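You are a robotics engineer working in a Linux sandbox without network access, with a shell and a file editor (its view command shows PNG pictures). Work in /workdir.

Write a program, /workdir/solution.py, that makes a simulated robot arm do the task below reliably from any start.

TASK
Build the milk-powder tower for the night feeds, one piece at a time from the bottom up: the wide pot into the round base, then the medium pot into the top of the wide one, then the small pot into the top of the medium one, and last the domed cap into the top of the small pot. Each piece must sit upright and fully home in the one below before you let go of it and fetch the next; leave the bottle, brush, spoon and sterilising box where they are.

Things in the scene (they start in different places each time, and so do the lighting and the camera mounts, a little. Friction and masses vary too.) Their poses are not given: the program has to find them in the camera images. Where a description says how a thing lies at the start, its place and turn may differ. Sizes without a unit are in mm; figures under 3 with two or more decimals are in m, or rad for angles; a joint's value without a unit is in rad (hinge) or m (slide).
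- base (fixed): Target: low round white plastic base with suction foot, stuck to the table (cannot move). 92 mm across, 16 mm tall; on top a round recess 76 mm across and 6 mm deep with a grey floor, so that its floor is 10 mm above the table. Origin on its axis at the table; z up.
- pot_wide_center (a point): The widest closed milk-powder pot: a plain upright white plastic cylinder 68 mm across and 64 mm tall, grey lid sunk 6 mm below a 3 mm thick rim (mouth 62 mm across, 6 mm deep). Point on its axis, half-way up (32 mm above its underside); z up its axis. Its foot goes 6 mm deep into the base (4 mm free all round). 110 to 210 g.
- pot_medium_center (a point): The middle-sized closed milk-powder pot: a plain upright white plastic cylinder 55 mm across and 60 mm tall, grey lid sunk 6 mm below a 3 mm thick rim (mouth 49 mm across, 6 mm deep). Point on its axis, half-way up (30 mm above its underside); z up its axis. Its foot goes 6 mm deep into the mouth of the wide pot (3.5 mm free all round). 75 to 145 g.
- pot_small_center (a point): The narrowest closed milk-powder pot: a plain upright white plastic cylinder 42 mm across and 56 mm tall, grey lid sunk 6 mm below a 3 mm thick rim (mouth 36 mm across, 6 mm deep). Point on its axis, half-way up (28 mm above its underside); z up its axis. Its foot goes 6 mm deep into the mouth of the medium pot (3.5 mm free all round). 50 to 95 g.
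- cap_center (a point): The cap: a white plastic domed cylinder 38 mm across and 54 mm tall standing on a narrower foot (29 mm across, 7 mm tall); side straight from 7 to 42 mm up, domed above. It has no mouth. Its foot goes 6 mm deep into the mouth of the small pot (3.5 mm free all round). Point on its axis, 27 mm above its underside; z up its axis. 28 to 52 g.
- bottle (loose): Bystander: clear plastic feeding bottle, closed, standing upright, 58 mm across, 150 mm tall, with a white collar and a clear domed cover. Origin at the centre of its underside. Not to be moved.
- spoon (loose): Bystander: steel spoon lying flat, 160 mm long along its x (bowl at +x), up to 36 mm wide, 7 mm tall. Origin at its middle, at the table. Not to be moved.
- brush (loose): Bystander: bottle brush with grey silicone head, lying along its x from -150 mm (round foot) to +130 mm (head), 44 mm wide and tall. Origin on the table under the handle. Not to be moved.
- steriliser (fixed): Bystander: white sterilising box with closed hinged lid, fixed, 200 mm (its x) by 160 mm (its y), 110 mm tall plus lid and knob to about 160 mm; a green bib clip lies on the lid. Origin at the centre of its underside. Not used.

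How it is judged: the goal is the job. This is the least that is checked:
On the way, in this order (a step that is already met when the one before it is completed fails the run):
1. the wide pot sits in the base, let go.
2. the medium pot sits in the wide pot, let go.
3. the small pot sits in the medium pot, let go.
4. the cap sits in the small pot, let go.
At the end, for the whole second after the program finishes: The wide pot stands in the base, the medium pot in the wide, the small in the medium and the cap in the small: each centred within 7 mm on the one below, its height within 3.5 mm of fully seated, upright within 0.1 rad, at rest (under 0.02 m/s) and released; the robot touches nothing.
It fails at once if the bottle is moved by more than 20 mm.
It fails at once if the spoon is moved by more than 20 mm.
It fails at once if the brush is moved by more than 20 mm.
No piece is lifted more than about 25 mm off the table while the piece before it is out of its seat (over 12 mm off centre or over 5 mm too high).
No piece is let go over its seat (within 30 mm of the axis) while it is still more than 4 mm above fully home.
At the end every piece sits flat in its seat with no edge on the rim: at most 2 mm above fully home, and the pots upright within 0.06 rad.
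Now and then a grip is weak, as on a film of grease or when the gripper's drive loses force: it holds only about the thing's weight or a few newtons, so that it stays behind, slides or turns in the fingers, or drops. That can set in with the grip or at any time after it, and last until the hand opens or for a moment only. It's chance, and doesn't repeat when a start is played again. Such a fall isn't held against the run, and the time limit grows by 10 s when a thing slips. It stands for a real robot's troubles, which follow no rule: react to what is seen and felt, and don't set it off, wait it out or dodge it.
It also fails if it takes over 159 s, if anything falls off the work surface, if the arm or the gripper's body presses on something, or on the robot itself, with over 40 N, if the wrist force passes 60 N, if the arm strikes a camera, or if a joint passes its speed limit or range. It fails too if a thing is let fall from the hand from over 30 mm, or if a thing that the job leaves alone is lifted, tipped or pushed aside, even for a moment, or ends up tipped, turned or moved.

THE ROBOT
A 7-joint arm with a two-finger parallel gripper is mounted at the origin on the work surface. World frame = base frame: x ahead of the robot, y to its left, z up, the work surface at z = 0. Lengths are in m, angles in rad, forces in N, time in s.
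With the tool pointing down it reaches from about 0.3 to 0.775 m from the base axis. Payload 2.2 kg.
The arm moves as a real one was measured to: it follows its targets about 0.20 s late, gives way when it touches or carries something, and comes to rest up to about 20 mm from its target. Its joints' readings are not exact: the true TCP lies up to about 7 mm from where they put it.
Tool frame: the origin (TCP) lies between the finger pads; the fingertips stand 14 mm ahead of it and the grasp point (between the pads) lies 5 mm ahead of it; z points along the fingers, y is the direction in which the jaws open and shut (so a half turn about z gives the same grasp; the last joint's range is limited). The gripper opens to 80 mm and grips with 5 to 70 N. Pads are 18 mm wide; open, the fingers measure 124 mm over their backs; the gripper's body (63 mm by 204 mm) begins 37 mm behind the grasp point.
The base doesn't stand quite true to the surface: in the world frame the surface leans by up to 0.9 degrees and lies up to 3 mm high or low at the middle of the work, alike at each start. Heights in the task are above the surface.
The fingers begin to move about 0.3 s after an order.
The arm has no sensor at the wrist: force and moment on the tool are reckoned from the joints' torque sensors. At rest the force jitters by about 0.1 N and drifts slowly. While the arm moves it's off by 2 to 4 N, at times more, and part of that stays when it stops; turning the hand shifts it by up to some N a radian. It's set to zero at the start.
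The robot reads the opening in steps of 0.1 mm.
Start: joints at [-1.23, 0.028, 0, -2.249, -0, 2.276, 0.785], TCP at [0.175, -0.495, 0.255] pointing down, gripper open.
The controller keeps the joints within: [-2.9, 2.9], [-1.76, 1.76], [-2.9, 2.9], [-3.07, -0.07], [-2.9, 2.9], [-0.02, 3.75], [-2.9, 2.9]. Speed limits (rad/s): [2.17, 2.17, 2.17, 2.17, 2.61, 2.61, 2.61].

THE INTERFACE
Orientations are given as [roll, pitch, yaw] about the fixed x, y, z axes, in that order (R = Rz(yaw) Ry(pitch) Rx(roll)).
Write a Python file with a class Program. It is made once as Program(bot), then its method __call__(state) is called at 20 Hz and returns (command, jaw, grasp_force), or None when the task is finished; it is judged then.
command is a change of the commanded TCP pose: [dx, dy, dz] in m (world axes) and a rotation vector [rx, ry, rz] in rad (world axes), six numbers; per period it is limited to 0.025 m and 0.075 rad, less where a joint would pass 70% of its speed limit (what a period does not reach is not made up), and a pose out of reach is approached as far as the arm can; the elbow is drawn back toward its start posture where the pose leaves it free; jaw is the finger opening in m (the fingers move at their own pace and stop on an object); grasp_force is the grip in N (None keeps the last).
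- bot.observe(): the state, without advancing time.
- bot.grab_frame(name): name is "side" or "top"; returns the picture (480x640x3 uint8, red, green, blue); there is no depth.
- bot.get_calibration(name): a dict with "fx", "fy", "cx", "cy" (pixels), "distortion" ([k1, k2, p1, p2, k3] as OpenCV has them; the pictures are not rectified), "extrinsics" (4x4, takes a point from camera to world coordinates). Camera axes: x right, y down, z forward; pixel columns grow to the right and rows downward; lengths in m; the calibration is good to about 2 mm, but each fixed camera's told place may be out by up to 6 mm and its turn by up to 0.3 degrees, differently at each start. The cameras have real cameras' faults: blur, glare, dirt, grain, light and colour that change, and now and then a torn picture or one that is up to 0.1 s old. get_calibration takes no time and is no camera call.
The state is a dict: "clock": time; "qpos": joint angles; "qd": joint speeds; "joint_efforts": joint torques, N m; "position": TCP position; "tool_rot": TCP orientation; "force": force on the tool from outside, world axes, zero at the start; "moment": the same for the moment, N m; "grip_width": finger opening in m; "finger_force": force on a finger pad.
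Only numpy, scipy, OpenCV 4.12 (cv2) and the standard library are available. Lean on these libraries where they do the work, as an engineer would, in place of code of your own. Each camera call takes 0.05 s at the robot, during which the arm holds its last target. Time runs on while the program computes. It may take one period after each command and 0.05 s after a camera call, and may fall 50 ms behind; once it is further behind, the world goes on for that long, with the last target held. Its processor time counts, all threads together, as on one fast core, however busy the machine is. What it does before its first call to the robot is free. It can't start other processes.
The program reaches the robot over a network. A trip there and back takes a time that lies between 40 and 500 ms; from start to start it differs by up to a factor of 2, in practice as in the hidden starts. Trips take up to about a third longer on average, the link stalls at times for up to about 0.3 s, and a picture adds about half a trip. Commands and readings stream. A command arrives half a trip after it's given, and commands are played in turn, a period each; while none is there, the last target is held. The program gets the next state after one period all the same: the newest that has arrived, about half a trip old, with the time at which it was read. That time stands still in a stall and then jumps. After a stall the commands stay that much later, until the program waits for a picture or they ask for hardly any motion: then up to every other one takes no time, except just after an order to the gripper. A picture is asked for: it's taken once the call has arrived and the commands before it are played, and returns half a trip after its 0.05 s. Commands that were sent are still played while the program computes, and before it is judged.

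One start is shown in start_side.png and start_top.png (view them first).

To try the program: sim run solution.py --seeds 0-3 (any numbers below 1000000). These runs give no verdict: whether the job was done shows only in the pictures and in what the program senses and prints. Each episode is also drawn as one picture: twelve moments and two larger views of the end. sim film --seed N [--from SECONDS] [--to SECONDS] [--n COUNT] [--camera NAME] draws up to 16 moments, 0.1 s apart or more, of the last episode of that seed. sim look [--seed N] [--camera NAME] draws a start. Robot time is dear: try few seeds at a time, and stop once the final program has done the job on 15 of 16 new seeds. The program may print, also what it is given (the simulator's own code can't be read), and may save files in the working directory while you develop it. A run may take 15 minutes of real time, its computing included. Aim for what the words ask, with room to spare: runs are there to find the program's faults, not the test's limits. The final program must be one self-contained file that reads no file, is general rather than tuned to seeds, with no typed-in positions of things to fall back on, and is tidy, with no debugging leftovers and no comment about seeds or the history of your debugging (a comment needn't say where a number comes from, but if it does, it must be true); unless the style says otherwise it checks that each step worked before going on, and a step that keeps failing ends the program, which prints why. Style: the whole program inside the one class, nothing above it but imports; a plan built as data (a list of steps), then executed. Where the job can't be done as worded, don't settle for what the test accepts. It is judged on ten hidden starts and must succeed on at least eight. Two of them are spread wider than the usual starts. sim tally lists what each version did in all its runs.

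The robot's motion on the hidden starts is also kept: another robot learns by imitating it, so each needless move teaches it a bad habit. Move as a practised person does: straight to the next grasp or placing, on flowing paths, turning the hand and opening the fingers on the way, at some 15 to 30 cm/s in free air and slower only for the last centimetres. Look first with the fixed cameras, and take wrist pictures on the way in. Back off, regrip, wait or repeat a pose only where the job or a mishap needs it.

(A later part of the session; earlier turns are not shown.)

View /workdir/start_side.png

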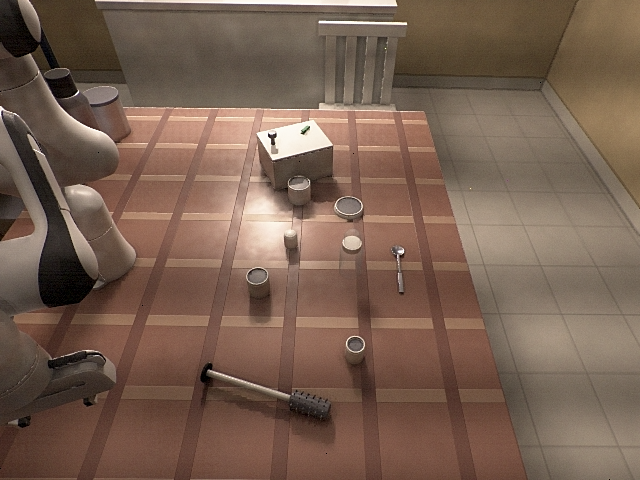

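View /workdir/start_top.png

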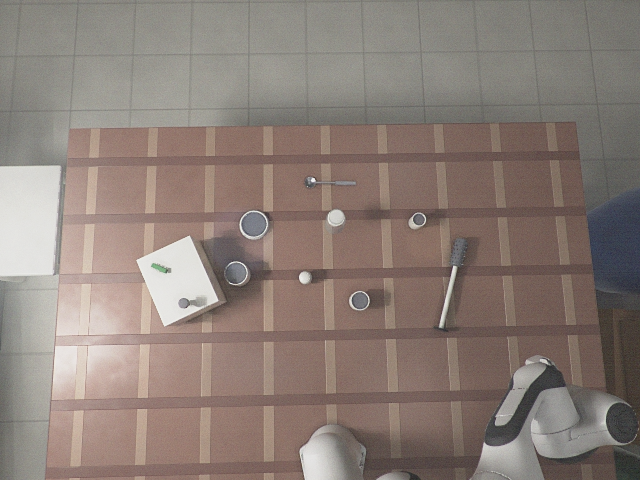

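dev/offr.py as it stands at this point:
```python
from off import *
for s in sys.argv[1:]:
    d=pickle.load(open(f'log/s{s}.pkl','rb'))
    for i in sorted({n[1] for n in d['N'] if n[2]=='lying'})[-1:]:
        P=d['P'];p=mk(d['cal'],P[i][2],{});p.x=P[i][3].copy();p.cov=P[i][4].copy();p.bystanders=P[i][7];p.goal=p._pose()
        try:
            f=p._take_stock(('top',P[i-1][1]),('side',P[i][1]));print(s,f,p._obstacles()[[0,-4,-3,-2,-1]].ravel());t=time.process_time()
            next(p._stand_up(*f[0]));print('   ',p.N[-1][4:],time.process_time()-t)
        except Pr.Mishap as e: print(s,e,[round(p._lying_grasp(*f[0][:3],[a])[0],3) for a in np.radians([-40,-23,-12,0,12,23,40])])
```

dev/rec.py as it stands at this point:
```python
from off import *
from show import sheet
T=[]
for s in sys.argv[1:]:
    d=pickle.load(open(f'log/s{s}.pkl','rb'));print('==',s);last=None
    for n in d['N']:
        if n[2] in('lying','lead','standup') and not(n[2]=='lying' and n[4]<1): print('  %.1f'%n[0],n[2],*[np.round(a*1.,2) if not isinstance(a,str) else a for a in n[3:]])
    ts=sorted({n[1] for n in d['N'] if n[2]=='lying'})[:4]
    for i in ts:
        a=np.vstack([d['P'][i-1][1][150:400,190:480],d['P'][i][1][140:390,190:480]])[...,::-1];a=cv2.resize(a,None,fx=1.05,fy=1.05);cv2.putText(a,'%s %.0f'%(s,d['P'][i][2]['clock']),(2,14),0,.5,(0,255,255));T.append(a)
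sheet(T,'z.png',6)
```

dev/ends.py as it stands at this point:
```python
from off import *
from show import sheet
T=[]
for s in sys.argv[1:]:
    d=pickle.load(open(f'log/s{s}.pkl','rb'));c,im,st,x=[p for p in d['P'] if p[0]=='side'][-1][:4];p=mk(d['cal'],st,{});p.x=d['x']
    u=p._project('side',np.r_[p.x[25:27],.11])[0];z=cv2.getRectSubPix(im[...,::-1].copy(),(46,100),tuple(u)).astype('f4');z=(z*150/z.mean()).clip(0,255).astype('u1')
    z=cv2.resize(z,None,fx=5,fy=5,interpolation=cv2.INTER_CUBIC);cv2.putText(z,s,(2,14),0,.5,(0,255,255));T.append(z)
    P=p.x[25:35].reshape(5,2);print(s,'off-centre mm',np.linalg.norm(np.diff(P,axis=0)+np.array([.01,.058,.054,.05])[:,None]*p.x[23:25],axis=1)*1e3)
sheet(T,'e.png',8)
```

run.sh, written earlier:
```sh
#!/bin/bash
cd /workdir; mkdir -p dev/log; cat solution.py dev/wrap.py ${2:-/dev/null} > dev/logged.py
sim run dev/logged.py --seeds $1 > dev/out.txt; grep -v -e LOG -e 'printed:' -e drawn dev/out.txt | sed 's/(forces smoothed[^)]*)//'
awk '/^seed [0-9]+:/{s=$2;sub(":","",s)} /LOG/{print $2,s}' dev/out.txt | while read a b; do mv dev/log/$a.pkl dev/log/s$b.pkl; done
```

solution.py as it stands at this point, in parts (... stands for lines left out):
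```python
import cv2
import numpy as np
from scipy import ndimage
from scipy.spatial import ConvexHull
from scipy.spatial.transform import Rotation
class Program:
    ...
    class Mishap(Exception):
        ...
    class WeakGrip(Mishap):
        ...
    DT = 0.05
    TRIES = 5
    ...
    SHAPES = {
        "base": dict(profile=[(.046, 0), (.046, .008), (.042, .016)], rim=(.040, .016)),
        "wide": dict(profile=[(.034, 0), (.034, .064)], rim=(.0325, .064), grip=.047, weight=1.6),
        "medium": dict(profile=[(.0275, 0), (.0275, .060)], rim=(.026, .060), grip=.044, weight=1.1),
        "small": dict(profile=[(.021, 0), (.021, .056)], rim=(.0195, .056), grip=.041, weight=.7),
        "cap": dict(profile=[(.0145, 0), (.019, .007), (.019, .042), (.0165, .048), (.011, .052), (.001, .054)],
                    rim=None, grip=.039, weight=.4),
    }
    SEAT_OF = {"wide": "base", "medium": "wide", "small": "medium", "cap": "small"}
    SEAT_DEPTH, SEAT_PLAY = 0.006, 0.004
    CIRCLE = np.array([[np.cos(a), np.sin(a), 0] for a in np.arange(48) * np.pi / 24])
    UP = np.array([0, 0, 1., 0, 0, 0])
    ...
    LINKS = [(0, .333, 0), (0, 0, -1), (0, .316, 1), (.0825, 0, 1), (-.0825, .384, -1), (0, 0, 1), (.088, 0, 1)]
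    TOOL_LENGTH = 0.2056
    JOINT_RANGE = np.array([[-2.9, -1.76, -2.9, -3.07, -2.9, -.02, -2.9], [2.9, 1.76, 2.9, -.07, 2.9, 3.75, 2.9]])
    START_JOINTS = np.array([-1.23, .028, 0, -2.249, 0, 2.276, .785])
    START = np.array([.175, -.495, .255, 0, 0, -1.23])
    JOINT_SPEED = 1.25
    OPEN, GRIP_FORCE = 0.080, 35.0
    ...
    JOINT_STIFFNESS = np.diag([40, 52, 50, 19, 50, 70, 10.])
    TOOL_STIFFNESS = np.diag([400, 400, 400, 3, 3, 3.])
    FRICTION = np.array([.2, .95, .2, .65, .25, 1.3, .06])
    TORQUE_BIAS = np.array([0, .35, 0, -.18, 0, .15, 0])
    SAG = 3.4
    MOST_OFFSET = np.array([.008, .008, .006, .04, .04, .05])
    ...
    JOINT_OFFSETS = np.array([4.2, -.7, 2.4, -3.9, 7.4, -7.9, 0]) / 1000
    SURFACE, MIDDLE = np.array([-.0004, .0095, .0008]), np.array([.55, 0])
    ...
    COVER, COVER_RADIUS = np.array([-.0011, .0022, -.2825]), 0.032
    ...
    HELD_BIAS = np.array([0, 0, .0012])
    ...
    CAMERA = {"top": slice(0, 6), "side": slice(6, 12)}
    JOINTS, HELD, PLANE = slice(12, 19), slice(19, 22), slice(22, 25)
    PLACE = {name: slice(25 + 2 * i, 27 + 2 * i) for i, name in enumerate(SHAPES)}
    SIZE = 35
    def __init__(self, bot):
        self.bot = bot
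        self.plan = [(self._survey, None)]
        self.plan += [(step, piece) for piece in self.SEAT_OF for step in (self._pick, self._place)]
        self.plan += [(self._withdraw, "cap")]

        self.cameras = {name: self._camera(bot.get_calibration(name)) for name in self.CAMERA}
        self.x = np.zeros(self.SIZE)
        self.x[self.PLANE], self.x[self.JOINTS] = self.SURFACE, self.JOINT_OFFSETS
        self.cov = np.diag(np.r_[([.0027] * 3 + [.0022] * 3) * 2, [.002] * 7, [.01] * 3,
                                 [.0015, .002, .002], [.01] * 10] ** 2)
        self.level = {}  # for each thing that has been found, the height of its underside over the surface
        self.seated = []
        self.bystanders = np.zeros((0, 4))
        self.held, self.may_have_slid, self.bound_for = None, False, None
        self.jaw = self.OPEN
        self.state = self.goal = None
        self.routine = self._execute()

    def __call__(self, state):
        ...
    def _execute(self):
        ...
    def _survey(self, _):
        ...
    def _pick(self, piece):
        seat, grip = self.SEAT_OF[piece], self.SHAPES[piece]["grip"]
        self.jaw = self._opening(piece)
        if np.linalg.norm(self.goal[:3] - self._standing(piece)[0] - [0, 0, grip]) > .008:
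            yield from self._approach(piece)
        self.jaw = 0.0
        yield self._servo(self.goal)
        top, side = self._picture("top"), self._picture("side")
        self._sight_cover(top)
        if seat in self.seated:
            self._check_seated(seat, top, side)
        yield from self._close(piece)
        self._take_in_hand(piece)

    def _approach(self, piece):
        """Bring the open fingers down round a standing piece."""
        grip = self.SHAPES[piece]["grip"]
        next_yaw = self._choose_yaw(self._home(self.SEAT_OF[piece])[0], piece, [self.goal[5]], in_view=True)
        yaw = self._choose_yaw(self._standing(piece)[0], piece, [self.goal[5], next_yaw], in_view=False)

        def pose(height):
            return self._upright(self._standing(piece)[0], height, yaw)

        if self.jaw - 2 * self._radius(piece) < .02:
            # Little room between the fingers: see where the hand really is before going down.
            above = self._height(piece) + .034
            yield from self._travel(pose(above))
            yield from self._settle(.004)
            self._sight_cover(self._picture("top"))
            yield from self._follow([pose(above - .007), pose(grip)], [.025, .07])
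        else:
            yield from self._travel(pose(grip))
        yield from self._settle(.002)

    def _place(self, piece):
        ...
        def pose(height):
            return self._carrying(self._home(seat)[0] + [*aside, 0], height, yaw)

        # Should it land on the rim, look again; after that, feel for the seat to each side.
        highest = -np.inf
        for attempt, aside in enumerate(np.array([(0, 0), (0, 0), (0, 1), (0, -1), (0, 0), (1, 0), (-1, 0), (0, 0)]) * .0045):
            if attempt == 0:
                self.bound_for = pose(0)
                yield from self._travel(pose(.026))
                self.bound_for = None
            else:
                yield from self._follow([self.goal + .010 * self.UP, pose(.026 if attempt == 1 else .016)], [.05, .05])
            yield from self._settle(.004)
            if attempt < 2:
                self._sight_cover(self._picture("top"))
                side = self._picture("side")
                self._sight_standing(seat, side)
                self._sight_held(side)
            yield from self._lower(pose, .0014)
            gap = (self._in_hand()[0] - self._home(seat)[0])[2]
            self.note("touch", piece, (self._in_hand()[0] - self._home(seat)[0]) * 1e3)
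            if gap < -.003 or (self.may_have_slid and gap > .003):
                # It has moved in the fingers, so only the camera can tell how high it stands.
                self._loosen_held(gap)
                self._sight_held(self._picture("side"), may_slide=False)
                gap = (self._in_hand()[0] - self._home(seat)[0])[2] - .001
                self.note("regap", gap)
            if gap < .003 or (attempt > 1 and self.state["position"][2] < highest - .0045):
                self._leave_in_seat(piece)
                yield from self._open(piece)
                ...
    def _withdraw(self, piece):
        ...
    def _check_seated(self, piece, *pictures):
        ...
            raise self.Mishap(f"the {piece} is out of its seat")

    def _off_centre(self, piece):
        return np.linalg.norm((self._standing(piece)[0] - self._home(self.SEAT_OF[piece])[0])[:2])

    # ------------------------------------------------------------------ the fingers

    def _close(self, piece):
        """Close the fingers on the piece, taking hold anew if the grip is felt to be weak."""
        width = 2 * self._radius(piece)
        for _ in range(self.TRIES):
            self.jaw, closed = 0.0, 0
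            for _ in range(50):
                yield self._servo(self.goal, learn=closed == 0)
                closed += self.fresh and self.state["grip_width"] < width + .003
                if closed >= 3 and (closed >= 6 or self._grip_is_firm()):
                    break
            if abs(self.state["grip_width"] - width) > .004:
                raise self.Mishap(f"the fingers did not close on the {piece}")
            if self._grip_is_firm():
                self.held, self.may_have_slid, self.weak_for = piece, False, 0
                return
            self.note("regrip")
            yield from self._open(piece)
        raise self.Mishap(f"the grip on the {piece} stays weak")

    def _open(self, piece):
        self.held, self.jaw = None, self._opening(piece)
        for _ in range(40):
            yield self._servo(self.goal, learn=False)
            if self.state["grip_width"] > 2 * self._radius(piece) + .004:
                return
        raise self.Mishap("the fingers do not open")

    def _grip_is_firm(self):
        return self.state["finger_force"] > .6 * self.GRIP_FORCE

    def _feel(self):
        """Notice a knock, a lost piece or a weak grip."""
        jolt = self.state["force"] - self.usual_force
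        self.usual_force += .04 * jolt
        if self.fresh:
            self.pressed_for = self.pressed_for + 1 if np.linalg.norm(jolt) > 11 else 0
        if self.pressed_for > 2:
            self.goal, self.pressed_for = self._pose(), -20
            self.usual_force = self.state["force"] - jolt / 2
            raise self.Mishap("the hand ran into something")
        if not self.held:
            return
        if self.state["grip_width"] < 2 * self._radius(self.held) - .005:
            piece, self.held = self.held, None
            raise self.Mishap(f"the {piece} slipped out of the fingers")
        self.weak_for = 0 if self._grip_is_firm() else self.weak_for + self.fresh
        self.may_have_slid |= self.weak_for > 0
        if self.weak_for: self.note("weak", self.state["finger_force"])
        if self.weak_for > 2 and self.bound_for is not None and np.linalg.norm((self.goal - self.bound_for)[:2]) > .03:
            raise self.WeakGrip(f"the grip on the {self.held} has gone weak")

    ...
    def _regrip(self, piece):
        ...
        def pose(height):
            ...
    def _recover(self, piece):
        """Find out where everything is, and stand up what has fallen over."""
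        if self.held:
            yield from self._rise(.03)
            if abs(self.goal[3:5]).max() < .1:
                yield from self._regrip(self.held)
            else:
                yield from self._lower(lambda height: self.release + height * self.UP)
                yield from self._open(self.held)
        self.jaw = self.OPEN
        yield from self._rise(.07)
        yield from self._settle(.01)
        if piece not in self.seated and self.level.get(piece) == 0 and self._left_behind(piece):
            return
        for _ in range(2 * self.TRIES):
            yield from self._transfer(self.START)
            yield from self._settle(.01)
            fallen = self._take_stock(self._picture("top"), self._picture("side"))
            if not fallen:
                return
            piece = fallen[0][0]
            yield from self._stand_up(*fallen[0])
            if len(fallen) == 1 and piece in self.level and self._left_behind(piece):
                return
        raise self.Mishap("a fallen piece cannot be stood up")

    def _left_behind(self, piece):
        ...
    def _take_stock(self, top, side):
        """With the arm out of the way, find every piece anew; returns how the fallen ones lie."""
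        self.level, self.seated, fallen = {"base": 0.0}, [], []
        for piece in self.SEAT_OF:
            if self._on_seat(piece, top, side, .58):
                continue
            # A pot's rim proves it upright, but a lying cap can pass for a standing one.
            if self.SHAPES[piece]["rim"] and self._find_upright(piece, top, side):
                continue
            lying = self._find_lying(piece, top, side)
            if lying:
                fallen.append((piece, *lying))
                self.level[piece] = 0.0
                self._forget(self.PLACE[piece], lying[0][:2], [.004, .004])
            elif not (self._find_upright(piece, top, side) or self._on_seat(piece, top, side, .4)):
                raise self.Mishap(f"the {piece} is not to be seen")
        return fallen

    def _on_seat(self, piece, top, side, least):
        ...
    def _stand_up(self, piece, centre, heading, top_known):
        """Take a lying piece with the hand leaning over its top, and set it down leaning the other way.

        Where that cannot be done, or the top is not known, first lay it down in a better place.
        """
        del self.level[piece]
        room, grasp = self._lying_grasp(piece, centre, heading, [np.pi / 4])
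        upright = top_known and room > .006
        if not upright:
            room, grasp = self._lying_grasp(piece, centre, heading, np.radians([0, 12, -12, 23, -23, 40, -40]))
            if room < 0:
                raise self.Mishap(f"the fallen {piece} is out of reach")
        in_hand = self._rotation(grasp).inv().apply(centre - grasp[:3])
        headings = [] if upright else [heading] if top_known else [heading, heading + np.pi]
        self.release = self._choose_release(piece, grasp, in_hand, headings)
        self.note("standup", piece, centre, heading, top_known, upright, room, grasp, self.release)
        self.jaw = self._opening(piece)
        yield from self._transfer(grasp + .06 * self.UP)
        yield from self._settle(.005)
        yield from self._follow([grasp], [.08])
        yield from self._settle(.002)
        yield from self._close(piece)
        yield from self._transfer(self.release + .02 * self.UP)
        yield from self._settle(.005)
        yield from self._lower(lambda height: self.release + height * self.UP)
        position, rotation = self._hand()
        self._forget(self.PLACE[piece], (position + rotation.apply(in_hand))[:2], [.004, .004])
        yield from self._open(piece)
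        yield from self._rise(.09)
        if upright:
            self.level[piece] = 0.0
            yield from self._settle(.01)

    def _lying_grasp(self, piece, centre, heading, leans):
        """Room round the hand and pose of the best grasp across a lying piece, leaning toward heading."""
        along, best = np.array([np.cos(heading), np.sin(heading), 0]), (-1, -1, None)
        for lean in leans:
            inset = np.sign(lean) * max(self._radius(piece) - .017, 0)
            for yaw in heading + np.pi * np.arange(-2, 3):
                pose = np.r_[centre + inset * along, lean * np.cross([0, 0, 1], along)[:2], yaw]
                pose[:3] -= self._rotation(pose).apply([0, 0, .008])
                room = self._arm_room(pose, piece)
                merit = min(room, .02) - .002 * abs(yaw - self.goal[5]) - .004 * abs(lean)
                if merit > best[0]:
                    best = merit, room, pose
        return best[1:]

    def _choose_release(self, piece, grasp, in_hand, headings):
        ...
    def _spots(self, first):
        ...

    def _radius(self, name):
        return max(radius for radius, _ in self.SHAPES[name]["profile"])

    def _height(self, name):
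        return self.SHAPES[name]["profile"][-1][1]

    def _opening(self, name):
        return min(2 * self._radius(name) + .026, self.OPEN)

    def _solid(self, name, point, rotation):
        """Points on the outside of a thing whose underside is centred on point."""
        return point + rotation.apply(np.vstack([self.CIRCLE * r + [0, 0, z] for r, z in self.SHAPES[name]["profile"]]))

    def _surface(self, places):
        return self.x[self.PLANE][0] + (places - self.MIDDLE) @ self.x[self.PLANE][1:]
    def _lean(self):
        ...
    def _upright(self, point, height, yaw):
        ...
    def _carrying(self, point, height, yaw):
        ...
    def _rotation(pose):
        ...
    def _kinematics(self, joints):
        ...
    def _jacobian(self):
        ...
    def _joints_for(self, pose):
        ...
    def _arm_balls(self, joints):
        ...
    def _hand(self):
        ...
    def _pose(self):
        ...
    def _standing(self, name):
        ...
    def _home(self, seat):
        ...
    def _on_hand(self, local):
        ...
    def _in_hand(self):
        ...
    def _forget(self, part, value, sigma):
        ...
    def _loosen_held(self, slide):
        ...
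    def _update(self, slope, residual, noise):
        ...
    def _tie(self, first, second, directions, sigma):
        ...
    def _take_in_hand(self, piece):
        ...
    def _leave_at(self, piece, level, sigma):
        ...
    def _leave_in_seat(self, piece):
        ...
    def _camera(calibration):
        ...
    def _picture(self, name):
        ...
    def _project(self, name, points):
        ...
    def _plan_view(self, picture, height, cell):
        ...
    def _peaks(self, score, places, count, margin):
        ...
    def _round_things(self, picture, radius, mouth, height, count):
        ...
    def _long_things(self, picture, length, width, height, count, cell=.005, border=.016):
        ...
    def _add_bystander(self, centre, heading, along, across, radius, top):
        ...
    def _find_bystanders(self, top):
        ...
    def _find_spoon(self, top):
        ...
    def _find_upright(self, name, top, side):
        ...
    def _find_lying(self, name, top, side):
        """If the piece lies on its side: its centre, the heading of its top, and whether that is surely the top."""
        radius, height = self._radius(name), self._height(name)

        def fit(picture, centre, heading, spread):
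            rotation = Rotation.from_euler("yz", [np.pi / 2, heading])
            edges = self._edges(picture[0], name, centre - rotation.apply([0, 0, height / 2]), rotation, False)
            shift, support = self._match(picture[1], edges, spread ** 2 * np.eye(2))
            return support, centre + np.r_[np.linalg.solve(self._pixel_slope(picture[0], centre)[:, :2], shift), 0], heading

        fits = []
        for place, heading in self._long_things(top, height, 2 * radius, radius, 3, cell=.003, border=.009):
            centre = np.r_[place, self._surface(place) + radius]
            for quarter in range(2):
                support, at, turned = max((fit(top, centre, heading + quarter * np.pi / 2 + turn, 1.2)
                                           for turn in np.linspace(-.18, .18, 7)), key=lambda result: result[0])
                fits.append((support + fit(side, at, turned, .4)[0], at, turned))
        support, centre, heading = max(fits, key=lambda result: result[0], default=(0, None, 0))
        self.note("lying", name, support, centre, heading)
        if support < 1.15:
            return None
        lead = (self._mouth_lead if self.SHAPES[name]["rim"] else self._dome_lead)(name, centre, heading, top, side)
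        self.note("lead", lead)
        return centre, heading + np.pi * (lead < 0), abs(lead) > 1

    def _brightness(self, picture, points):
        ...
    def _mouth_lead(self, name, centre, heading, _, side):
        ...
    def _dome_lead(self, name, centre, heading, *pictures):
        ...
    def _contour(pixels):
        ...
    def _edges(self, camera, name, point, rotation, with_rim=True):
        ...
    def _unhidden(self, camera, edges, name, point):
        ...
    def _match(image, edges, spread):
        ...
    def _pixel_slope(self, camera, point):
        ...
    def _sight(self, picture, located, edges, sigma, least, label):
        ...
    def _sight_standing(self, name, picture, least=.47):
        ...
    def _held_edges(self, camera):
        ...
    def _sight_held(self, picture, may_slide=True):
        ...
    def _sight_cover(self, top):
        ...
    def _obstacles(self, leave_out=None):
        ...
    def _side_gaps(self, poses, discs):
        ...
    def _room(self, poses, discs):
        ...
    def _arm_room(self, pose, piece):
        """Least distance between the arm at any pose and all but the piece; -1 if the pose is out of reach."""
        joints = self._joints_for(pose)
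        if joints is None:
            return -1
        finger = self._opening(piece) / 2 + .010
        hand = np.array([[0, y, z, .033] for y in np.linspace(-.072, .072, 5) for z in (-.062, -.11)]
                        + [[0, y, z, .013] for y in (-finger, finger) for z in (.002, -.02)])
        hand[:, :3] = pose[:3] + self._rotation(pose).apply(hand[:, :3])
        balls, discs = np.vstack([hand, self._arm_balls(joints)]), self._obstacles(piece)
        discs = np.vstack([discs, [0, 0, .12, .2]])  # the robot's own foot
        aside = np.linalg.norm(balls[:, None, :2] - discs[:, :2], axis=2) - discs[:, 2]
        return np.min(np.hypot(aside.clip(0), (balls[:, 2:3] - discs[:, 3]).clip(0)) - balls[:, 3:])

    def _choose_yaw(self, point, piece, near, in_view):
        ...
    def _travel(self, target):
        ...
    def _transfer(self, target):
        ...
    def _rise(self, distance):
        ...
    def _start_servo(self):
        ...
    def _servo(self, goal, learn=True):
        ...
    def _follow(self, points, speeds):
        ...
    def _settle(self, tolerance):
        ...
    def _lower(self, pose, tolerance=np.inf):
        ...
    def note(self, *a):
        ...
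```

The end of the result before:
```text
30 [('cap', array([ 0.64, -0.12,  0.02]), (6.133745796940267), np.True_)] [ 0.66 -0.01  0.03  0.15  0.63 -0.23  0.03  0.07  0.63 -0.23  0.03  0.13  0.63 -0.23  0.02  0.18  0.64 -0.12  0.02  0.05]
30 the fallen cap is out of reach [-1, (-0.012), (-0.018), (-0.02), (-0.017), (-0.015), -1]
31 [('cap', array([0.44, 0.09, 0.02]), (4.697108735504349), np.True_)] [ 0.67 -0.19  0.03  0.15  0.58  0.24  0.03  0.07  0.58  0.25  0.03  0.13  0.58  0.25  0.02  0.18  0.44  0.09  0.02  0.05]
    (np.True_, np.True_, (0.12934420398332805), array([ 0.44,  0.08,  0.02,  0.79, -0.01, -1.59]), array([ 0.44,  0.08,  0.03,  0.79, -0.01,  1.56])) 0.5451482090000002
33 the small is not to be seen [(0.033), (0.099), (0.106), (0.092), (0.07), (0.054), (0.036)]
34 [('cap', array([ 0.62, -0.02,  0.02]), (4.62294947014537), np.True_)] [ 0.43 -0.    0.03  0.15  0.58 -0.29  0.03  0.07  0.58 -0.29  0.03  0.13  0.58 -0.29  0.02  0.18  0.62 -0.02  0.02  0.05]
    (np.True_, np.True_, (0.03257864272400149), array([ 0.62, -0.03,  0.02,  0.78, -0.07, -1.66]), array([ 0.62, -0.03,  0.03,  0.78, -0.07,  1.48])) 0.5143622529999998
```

```bash
cd /workdir; python3 - <<'E'
s=open('solution.py').read()
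def rep(a,b,n=1):
    global s
    assert s.count(a)==n,(a,s.count(a))
    s=s.replace(a,b)
def sect(a,b,new):
    global s
    i=s.index(a);j=s.index(b,i);s=s[:i]+new+s[j:]
rep('''            lying = self._find_lying(piece, top, side)
            if lying:
                fallen.append((piece, *lying))
                self.level[piece] = 0.0
                self._forget(self.PLACE[piece], lying[0][:2], [.004, .004])
            elif not (self._find_upright(piece, top, side) or self._on_seat(piece, top, side, .4)):
                raise self.Mishap(f"the {piece} is not to be seen")
''','''            support, centre, heading, top_known = self._find_lying(piece, top, side)
            if support < 1.17 and (self._find_upright(piece, top, side) or self._on_seat(piece, top, side, .42)):
                continue
            if support < 1.05:
                raise self.Mishap(f"the {piece} is not to be seen")
            fallen.append((piece, centre, heading, top_known))
            self.level[piece] = 0.0
            self._forget(self.PLACE[piece], centre[:2], [.004, .004])
''')
rep('''"""If the piece lies on its side: its centre, the heading of its top, and whether that is surely the top."""''','''"""Best fit of the piece on its side: support (0 to 2), centre, heading of its top, and whether that is sure."""''')
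rep(", default=(0, None, 0))",")")
rep('''        if support < 1.15:
            return None
''','')
rep("return centre, heading + np.pi * (lead < 0), abs(lead) > 1","return support, centre, heading + np.pi * (lead < 0), abs(lead) > 1")
# span of the grip
sect("    def _close(self, piece)","    def _grip_is_firm",'''    def _prepare_fingers(self, span):
        """Open the fingers for something this wide."""
        self.span, self.jaw = span, min(span + .026, self.OPEN)

    def _close(self, piece):
        """Close the fingers on the piece, taking hold anew if the grip is felt to be weak."""
        for _ in range(self.TRIES):
            self.jaw, closed = 0.0, 0
            for _ in range(50):
                yield self._servo(self.goal, learn=closed == 0)
                closed += self.fresh and self.state["grip_width"] < self.span + .003
                if closed >= 3 and (closed >= 8 or self._grip_is_firm()):
                    break
            if not -.008 < self.state["grip_width"] - self.span < .004:
                raise self.Mishap(f"the fingers did not close on the {piece}")
            if self._grip_is_firm():
                self.held, self.may_have_slid, self.weak_for = piece, False, 0
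                self.held_width = self.state["grip_width"]
                return
            self.note("regrip")
            yield from self._open()
        raise self.Mishap(f"the grip on the {piece} stays weak")

    def _open(self):
        self.held = None
        self._prepare_fingers(self.span)
        for _ in range(40):
            yield self._servo(self.goal, learn=False)
            if self.state["grip_width"] > self.span + .004:
                return
        raise self.Mishap("the fingers do not open")

''')
s=s.replace("self._open(piece)","self._open()").replace("self._open(self.held)","self._open()")
rep('< 2 * self._radius(self.held) - .005:','< self.held_width - .005:')
rep('''        self.jaw = self._opening(piece)
        if np.linalg''','''        self._prepare_fingers(2 * self._radius(piece))
        if np.linalg''')
rep("if self.jaw - 2 * self._radius(piece) < .02:","if self.jaw - self.span < .02:")
rep('''    def _opening(self, name):
        return min(2 * self._radius(name) + .026, self.OPEN)

''','')
rep("finger = self._opening(piece) / 2 + .010","finger = self.OPEN / 2 + .008")
rep("        self.jaw = self._opening(piece)\n","        self._prepare_fingers(span)\n")
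rep('''            room, grasp = self._lying_grasp(piece, centre, heading, np.radians([0, 12, -12, 23, -23, 40, -40]))
            if room < 0:
                raise self.Mishap(f"the fallen {piece} is out of reach")
''','''            leans = np.radians([0, 12, -12, 23, -23, 40, -40])
            room, grasp = self._lying_grasp(piece, centre, heading, leans)
            endwise = self._lying_grasp(piece, centre, heading + np.pi / 2, leans, inset=False)
            if room < min(.006, endwise[0]):
                (room, grasp), span = endwise, self._height(piece)
            if room < 0:
                raise self.Mishap(f"the fallen {piece} is out of reach")
''')
rep("upright = top_known and room > .006","upright, span = top_known and room > .006, 2 * self._radius(piece)")
rep('''heading, leans):
        """Room round the hand and pose of the best grasp across a lying piece, leaning toward heading."""''','''heading, leans, inset=True):
        """Room round the hand and pose of the best grasp with the jaws square to heading and leaning toward it.

        With inset, the grasp is moved the way it leans so that the gripper's body clears the end of the piece.
        """''')
rep("inset = np.sign(lean) * max(","shift = inset * np.sign(lean) * max(")
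rep("centre + inset * along","centre + shift * along")
rep("        self.jaw = self.OPEN\n        self.state","        self.jaw = self.span = self.held_width = self.OPEN\n        self.state")
open('solution.py','w').write(s)
E
cd dev; OMP_NUM_THREADS=1 python3 offr.py 30 33 | sed 's/np.float[0-9]*//g'; ./run.sh 30,31,33,34,37,38 dev/drop2.py; python3 rec.py 30 31 33 34 37 38 | grep -v -e lead -e lying
```

```text
30 [('cap', array([ 0.64, -0.12,  0.02]), (6.133745796940267), np.True_)] [ 0.66 -0.01  0.03  0.15  0.63 -0.23  0.03  0.07  0.63 -0.23  0.03  0.13  0.63 -0.23  0.02  0.18  0.64 -0.12  0.02  0.05]
    (np.True_, False, (0.037897092669660924), array([ 0.64, -0.12,  0.03, -0.  ,  0.  ,  1.42]), array([ 0.47, -0.09,  0.02,  0.  ,  0.  ,  1.42])) 0.16929240499999998
33 [('small', array([ 0.57, -0.01,  0.02]), (0.5835987755982988), np.True_), ('cap', array([0.52, 0.22, 0.02]), (2.9321531433504737), np.True_)] [ 0.6  -0.04  0.03  0.15  0.65  0.22  0.03  0.07  0.65  0.22  0.03  0.13  0.57 -0.01  0.02  0.06  0.52  0.22  0.02  0.05]
    (np.True_, np.False_, (0.008582208676209152), array([ 0.56, -0.01,  0.03, -0.33, -0.22, -0.99]), array([ 0.44,  0.06,  0.03, -0.33, -0.22, -0.99])) 0.1173079050000001
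seed 30: ran (119.02 s, 5.55 s of it while the program computed)
  peaks : {'wrist_N': 10.38, 'joint_speed': 0.55}
    drop cap 36.1917
    At 36.9 s: the cap slipped out of the fingers.
    At 49.1 s: the fingers did not close on the cap.
    At 62.3 s: the fingers did not close on the cap.
    At 109.5 s: the grip on the cap has gone weak.
    The tower stands.
seed 31: ran (91.12 s, 3.11 s of it while the program computed)
  peaks : {'wrist_N': 8.67, 'joint_speed': 0.46}
    drop cap 35.308299999999996
    At 36.1 s: the cap slipped out of the fingers.
    The tower stands.
seed 33: ran (112.29 s, 3.47 s of it while the program computed)
  peaks : {'wrist_N': 11.44, 'joint_speed': 0.55}
    drop small 25.383300000000023
    At 26.1 s: the small slipped out of the fingers.
    The tower stands.
seed 34: ran (70.05 s, 1.57 s of it while the program computed)
  peaks : {'wrist_N': 6.12, 'joint_speed': 0.5}
    At 33.4 s: the grip on the cap has gone weak.
    drop cap 36.5333
    At 37.2 s: the cap slipped out of the fingers.
    The tower stands.
seed 37: ran (52.69 s, 0.72 s of it while the program computed)
  peaks : {'wrist_N': 9.96, 'joint_speed': 0.42}
    drop wide 7.4666999999999994
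    At 8.2 s: the wide slipped out of the fingers.
    The tower stands.
seed 38: ran (86.19 s, 1.85 s of it while the program computed)
  peaks : {'wrist_N': 12.83, 'joint_speed': 0.42}
    drop cap 31.683300000000017
    At 32.4 s: the cap slipped out of the fingers.
    The tower stands.
6 run
== 30
  67.9 standup cap [ 0.63 -0.14  0.02] 5.51 1.0 0.0 0.02 [ 0.64 -0.14  0.03 -0.15  0.15  0.79] [ 0.44 -0.18  0.02 -0.15  0.15  0.79]
  85.6 standup cap [ 0.44 -0.18  0.02] 5.51 1.0 1.0 0.03 [ 0.44 -0.19  0.02  0.55  0.56 -0.78] [ 0.44 -0.19  0.03  0.68 -0.39  1.05]
== 31
  41.7 standup cap [0.48 0.21 0.02] 1.9 1.0 0.0 0.03 [ 0.48  0.21  0.03  0.   -0.    0.33] [0.41 0.18 0.03 0.   0.   0.33]
  61.2 standup cap [0.41 0.18 0.02] 1.87 1.0 1.0 0.03 [ 0.41  0.19  0.02 -0.75 -0.23  1.87] [0.41 0.18 0.03 0.75 0.23 1.87]
== 33
  31.7 standup cap [0.49 0.11 0.02] 2.93 1.0 0.0 0.05 [ 0.49  0.11  0.03 -0.   -0.   -0.21] [ 0.44  0.15  0.03  0.    0.   -0.99]
  50.1 standup cap [0.44 0.15 0.02] 2.2 1.0 0.0 0.08 [ 0.44  0.15  0.03 -0.   -0.   -0.94] [ 0.41  0.15  0.02  0.    0.   -0.94]
  67.6 standup cap [0.41 0.15 0.02] 2.2 1.0 1.0 0.02 [ 0.41  0.16  0.02 -0.64 -0.46  2.2 ] [0.41 0.15 0.03 0.64 0.46 2.2 ]
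== 34
  42.0 standup cap [ 0.66 -0.    0.02] 5.34 1.0 1.0 0.05 [ 0.67 -0.01  0.02  0.64  0.46 -0.94] [ 0.65 -0.01  0.03  0.78 -0.12  1.41]
== 37
== 38
  37.6 standup cap [0.51 0.   0.02] 2.26 1.0 0.0 0.04 [ 0.51 -0.    0.03  0.31  0.26 -0.88] [ 0.59  0.09  0.03  0.37  0.17 -1.14]
  56.0 standup cap [0.59 0.09 0.02] 1.99 1.0 1.0 0.04 [ 0.59  0.1   0.02 -0.72 -0.32  1.99] [0.59 0.09 0.03 0.72 0.32 1.99]
```

```bash
cd /workdir/dev; python3 show.py 30 | awk '$1>36 && $1<70' | grep -v -e yaw -e base -e wide| cut -c1-150; python3 ends.py 30 31 33 34 37 38; python3 rec.py 30 >/dev/null; python3 -c "
import cv2,numpy as np
a=cv2.imread('e.png');b=cv2.imread('z.png');cv2.imwrite('z.png',np.vstack([a[:,:1400],b[:,:1400]]))"
```

View /workdir/dev/z.png

```text
38.08 cap side [ 0.28 -1.79] [2.35 1.77] 0.20 59
41.35 lead -1.075433214917146
41.35 medium side [-0.24  0.07] [1.95 1.65] 0.57 130
41.35 medium top [4.58 2.6 ] [2.08 2.02] 0.29 79
41.35 medium top [-0.58 -1.48] [2.09 2.03] 0.26 84
41.35 medium top [ 0.17 -1.48] [2.08 2.03] 0.30 80
41.35 medium top [-0.23 -0.58] [2.19 2.24] 0.20 89
41.35 lying medium 0.89049923 [ 0.62 -0.15  0.03] 0.7777580409572782
41.35 lead 1.178011427700426
41.35 medium top [4.58 2.6 ] [2.08 2.02] 0.29 79
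41.35 medium top [-0.58 -1.48] [2.09 2.03] 0.26 84
41.35 medium top [ 0.17 -1.48] [2.08 2.03] 0.30 80
41.35 medium top [-0.23 -0.58] [2.19 2.24] 0.20 89
41.35 medium side [-0.24  0.07] [1.95 1.65] 0.57 130
41.35 medium top [0.04 0.16] [0.26 0.24] 0.59 87
41.35 small side [-0.41 -0.  ] [2.03 1.67] 0.73 107
41.35 small top [-0.03  0.1 ] [0.28 0.25] 0.73 70
41.35 cap side [0.77 0.88] [2.11 1.69] 0.43 78
41.35 lying cap 1.0751705 [ 0.63 -0.14  0.02] 2.3485543677521745
41.35 lead -4.631189623305125
41.35 cap top [ 0.77 -1.93] [2.07 2.02] 0.59 45
41.35 hidden cap side
46.58 cover top [0.11 0.09] [0.34 0.35] 0.67 59
46.58 small top [-0.08 -0.09] [0.27 0.25] 0.77 37
46.58 small side [-0.08  0.  ] [0.23 0.23] 0.72 107
50.57 hidden cap side
54.63 lead -1.0632101189582863
54.63 medium side [-0.33 -0.1 ] [1.95 1.64] 0.57 130
54.63 medium top [ 0.11 -1.45] [2.08 2.03] 0.29 80
54.63 medium top [4.37 2.81] [2.08 2.02] 0.27 79
54.63 medium top [-0.44 -1.44] [2.09 2.03] 0.23 84
54.63 medium top [ 0.81 -0.88] [2.14 2.13] 0.18 88
54.63 lying medium 0.89933467 [ 0.62 -0.15  0.03] 0.7777580409572782
54.63 lead 1.1839091401779815
54.63 medium top [ 0.11 -1.45] [2.08 2.03] 0.29 80
54.63 medium top [4.37 2.81] [2.08 2.02] 0.27 79
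54.63 medium top [-0.44 -1.44] [2.09 2.03] 0.23 84
54.63 medium top [ 0.81 -0.88] [2.14 2.13] 0.18 88
54.63 medium side [-0.33 -0.1 ] [1.95 1.64] 0.57 130
54.63 medium top [0.05 0.14] [0.25 0.23] 0.58 87
54.63 small side [-0.45 -0.01] [2.03 1.66] 0.73 107
54.63 small top [-0.01  0.08] [0.27 0.24] 0.73 70
54.63 cap side [-1.17  1.  ] [2.11 1.68] 0.44 78
54.63 lying cap 1.1532483 [ 0.63 -0.14  0.02] 2.363834612632515
54.63 lead -5.740490431660502
54.63 cap top [ 0.17 -1.39] [2.07 2.01] 0.60 45
54.63 hidden cap side
59.80 cover top [0.54 0.3 ] [0.34 0.35] 0.69 59
59.80 small top [-0.04 -0.1 ] [0.26 0.24] 0.77 41
59.80 small side [-0.05 -0.02] [0.22 0.22] 0.73 107
63.78 hidden cap side
67.91 lead -1.2120819532289595
67.91 medium side [-0.24  0.05] [1.94 1.64] 0.57 130
67.91 medium top [-0.41 -1.61] [2.08 2.02] 0.29 80
67.91 medium top [4.61 2.45] [2.07 2.02] 0.28 79
67.91 medium top [-0.53 -1.53] [2.09 2.03] 0.24 84
67.91 medium top [ 0.77 -0.92] [2.13 2.12] 0.19 88
67.91 lying medium 0.67883253 [ 0.64 -0.13  0.03] 0.7777580409572782
67.91 lead 1.2454197925553603
67.91 medium top [-0.41 -1.61] [2.08 2.02] 0.29 80
67.91 medium top [4.61 2.45] [2.07 2.02] 0.28 79
67.91 medium top [-0.53 -1.53] [2.09 2.03] 0.24 84
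67.91 medium top [ 0.77 -0.92] [2.13 2.12] 0.19 88
67.91 medium side [-0.24  0.05] [1.94 1.64] 0.57 130
67.91 medium top [0.08 0.12] [0.25 0.23] 0.59 87
67.91 small side [-0.48  0.01] [2.02 1.66] 0.73 108
67.91 small top [-0.01  0.04] [0.27 0.24] 0.74 70
67.91 cap side [-1.17  0.98] [2.11 1.68] 0.44 78
67.91 lying cap 1.1960459 [ 0.63 -0.14  0.02] 2.363834612632515
67.91 lead -4.060670968012096
67.91 standup cap [ 0.63 -0.14  0.02] 5.505427266222308 True False 0.015626953510661346 [ 0.64 -0.14  0.03 -0.15  0.15  0.79] [ 0.44 -0.18  0.02 -0.15
30 off-centre mm [0.67 0.42 0.57 0.59]
31 off-centre mm [3.26 2.65 1.34 0.7 ]
33 off-centre mm [0.3  2.11 1.15 0.51]
34 off-centre mm [1.72 0.88 0.35 1.56]
37 off-centre mm [0.67 0.25 0.98 0.81]
38 off-centre mm [0.35 0.95 1.32 0.81]
```

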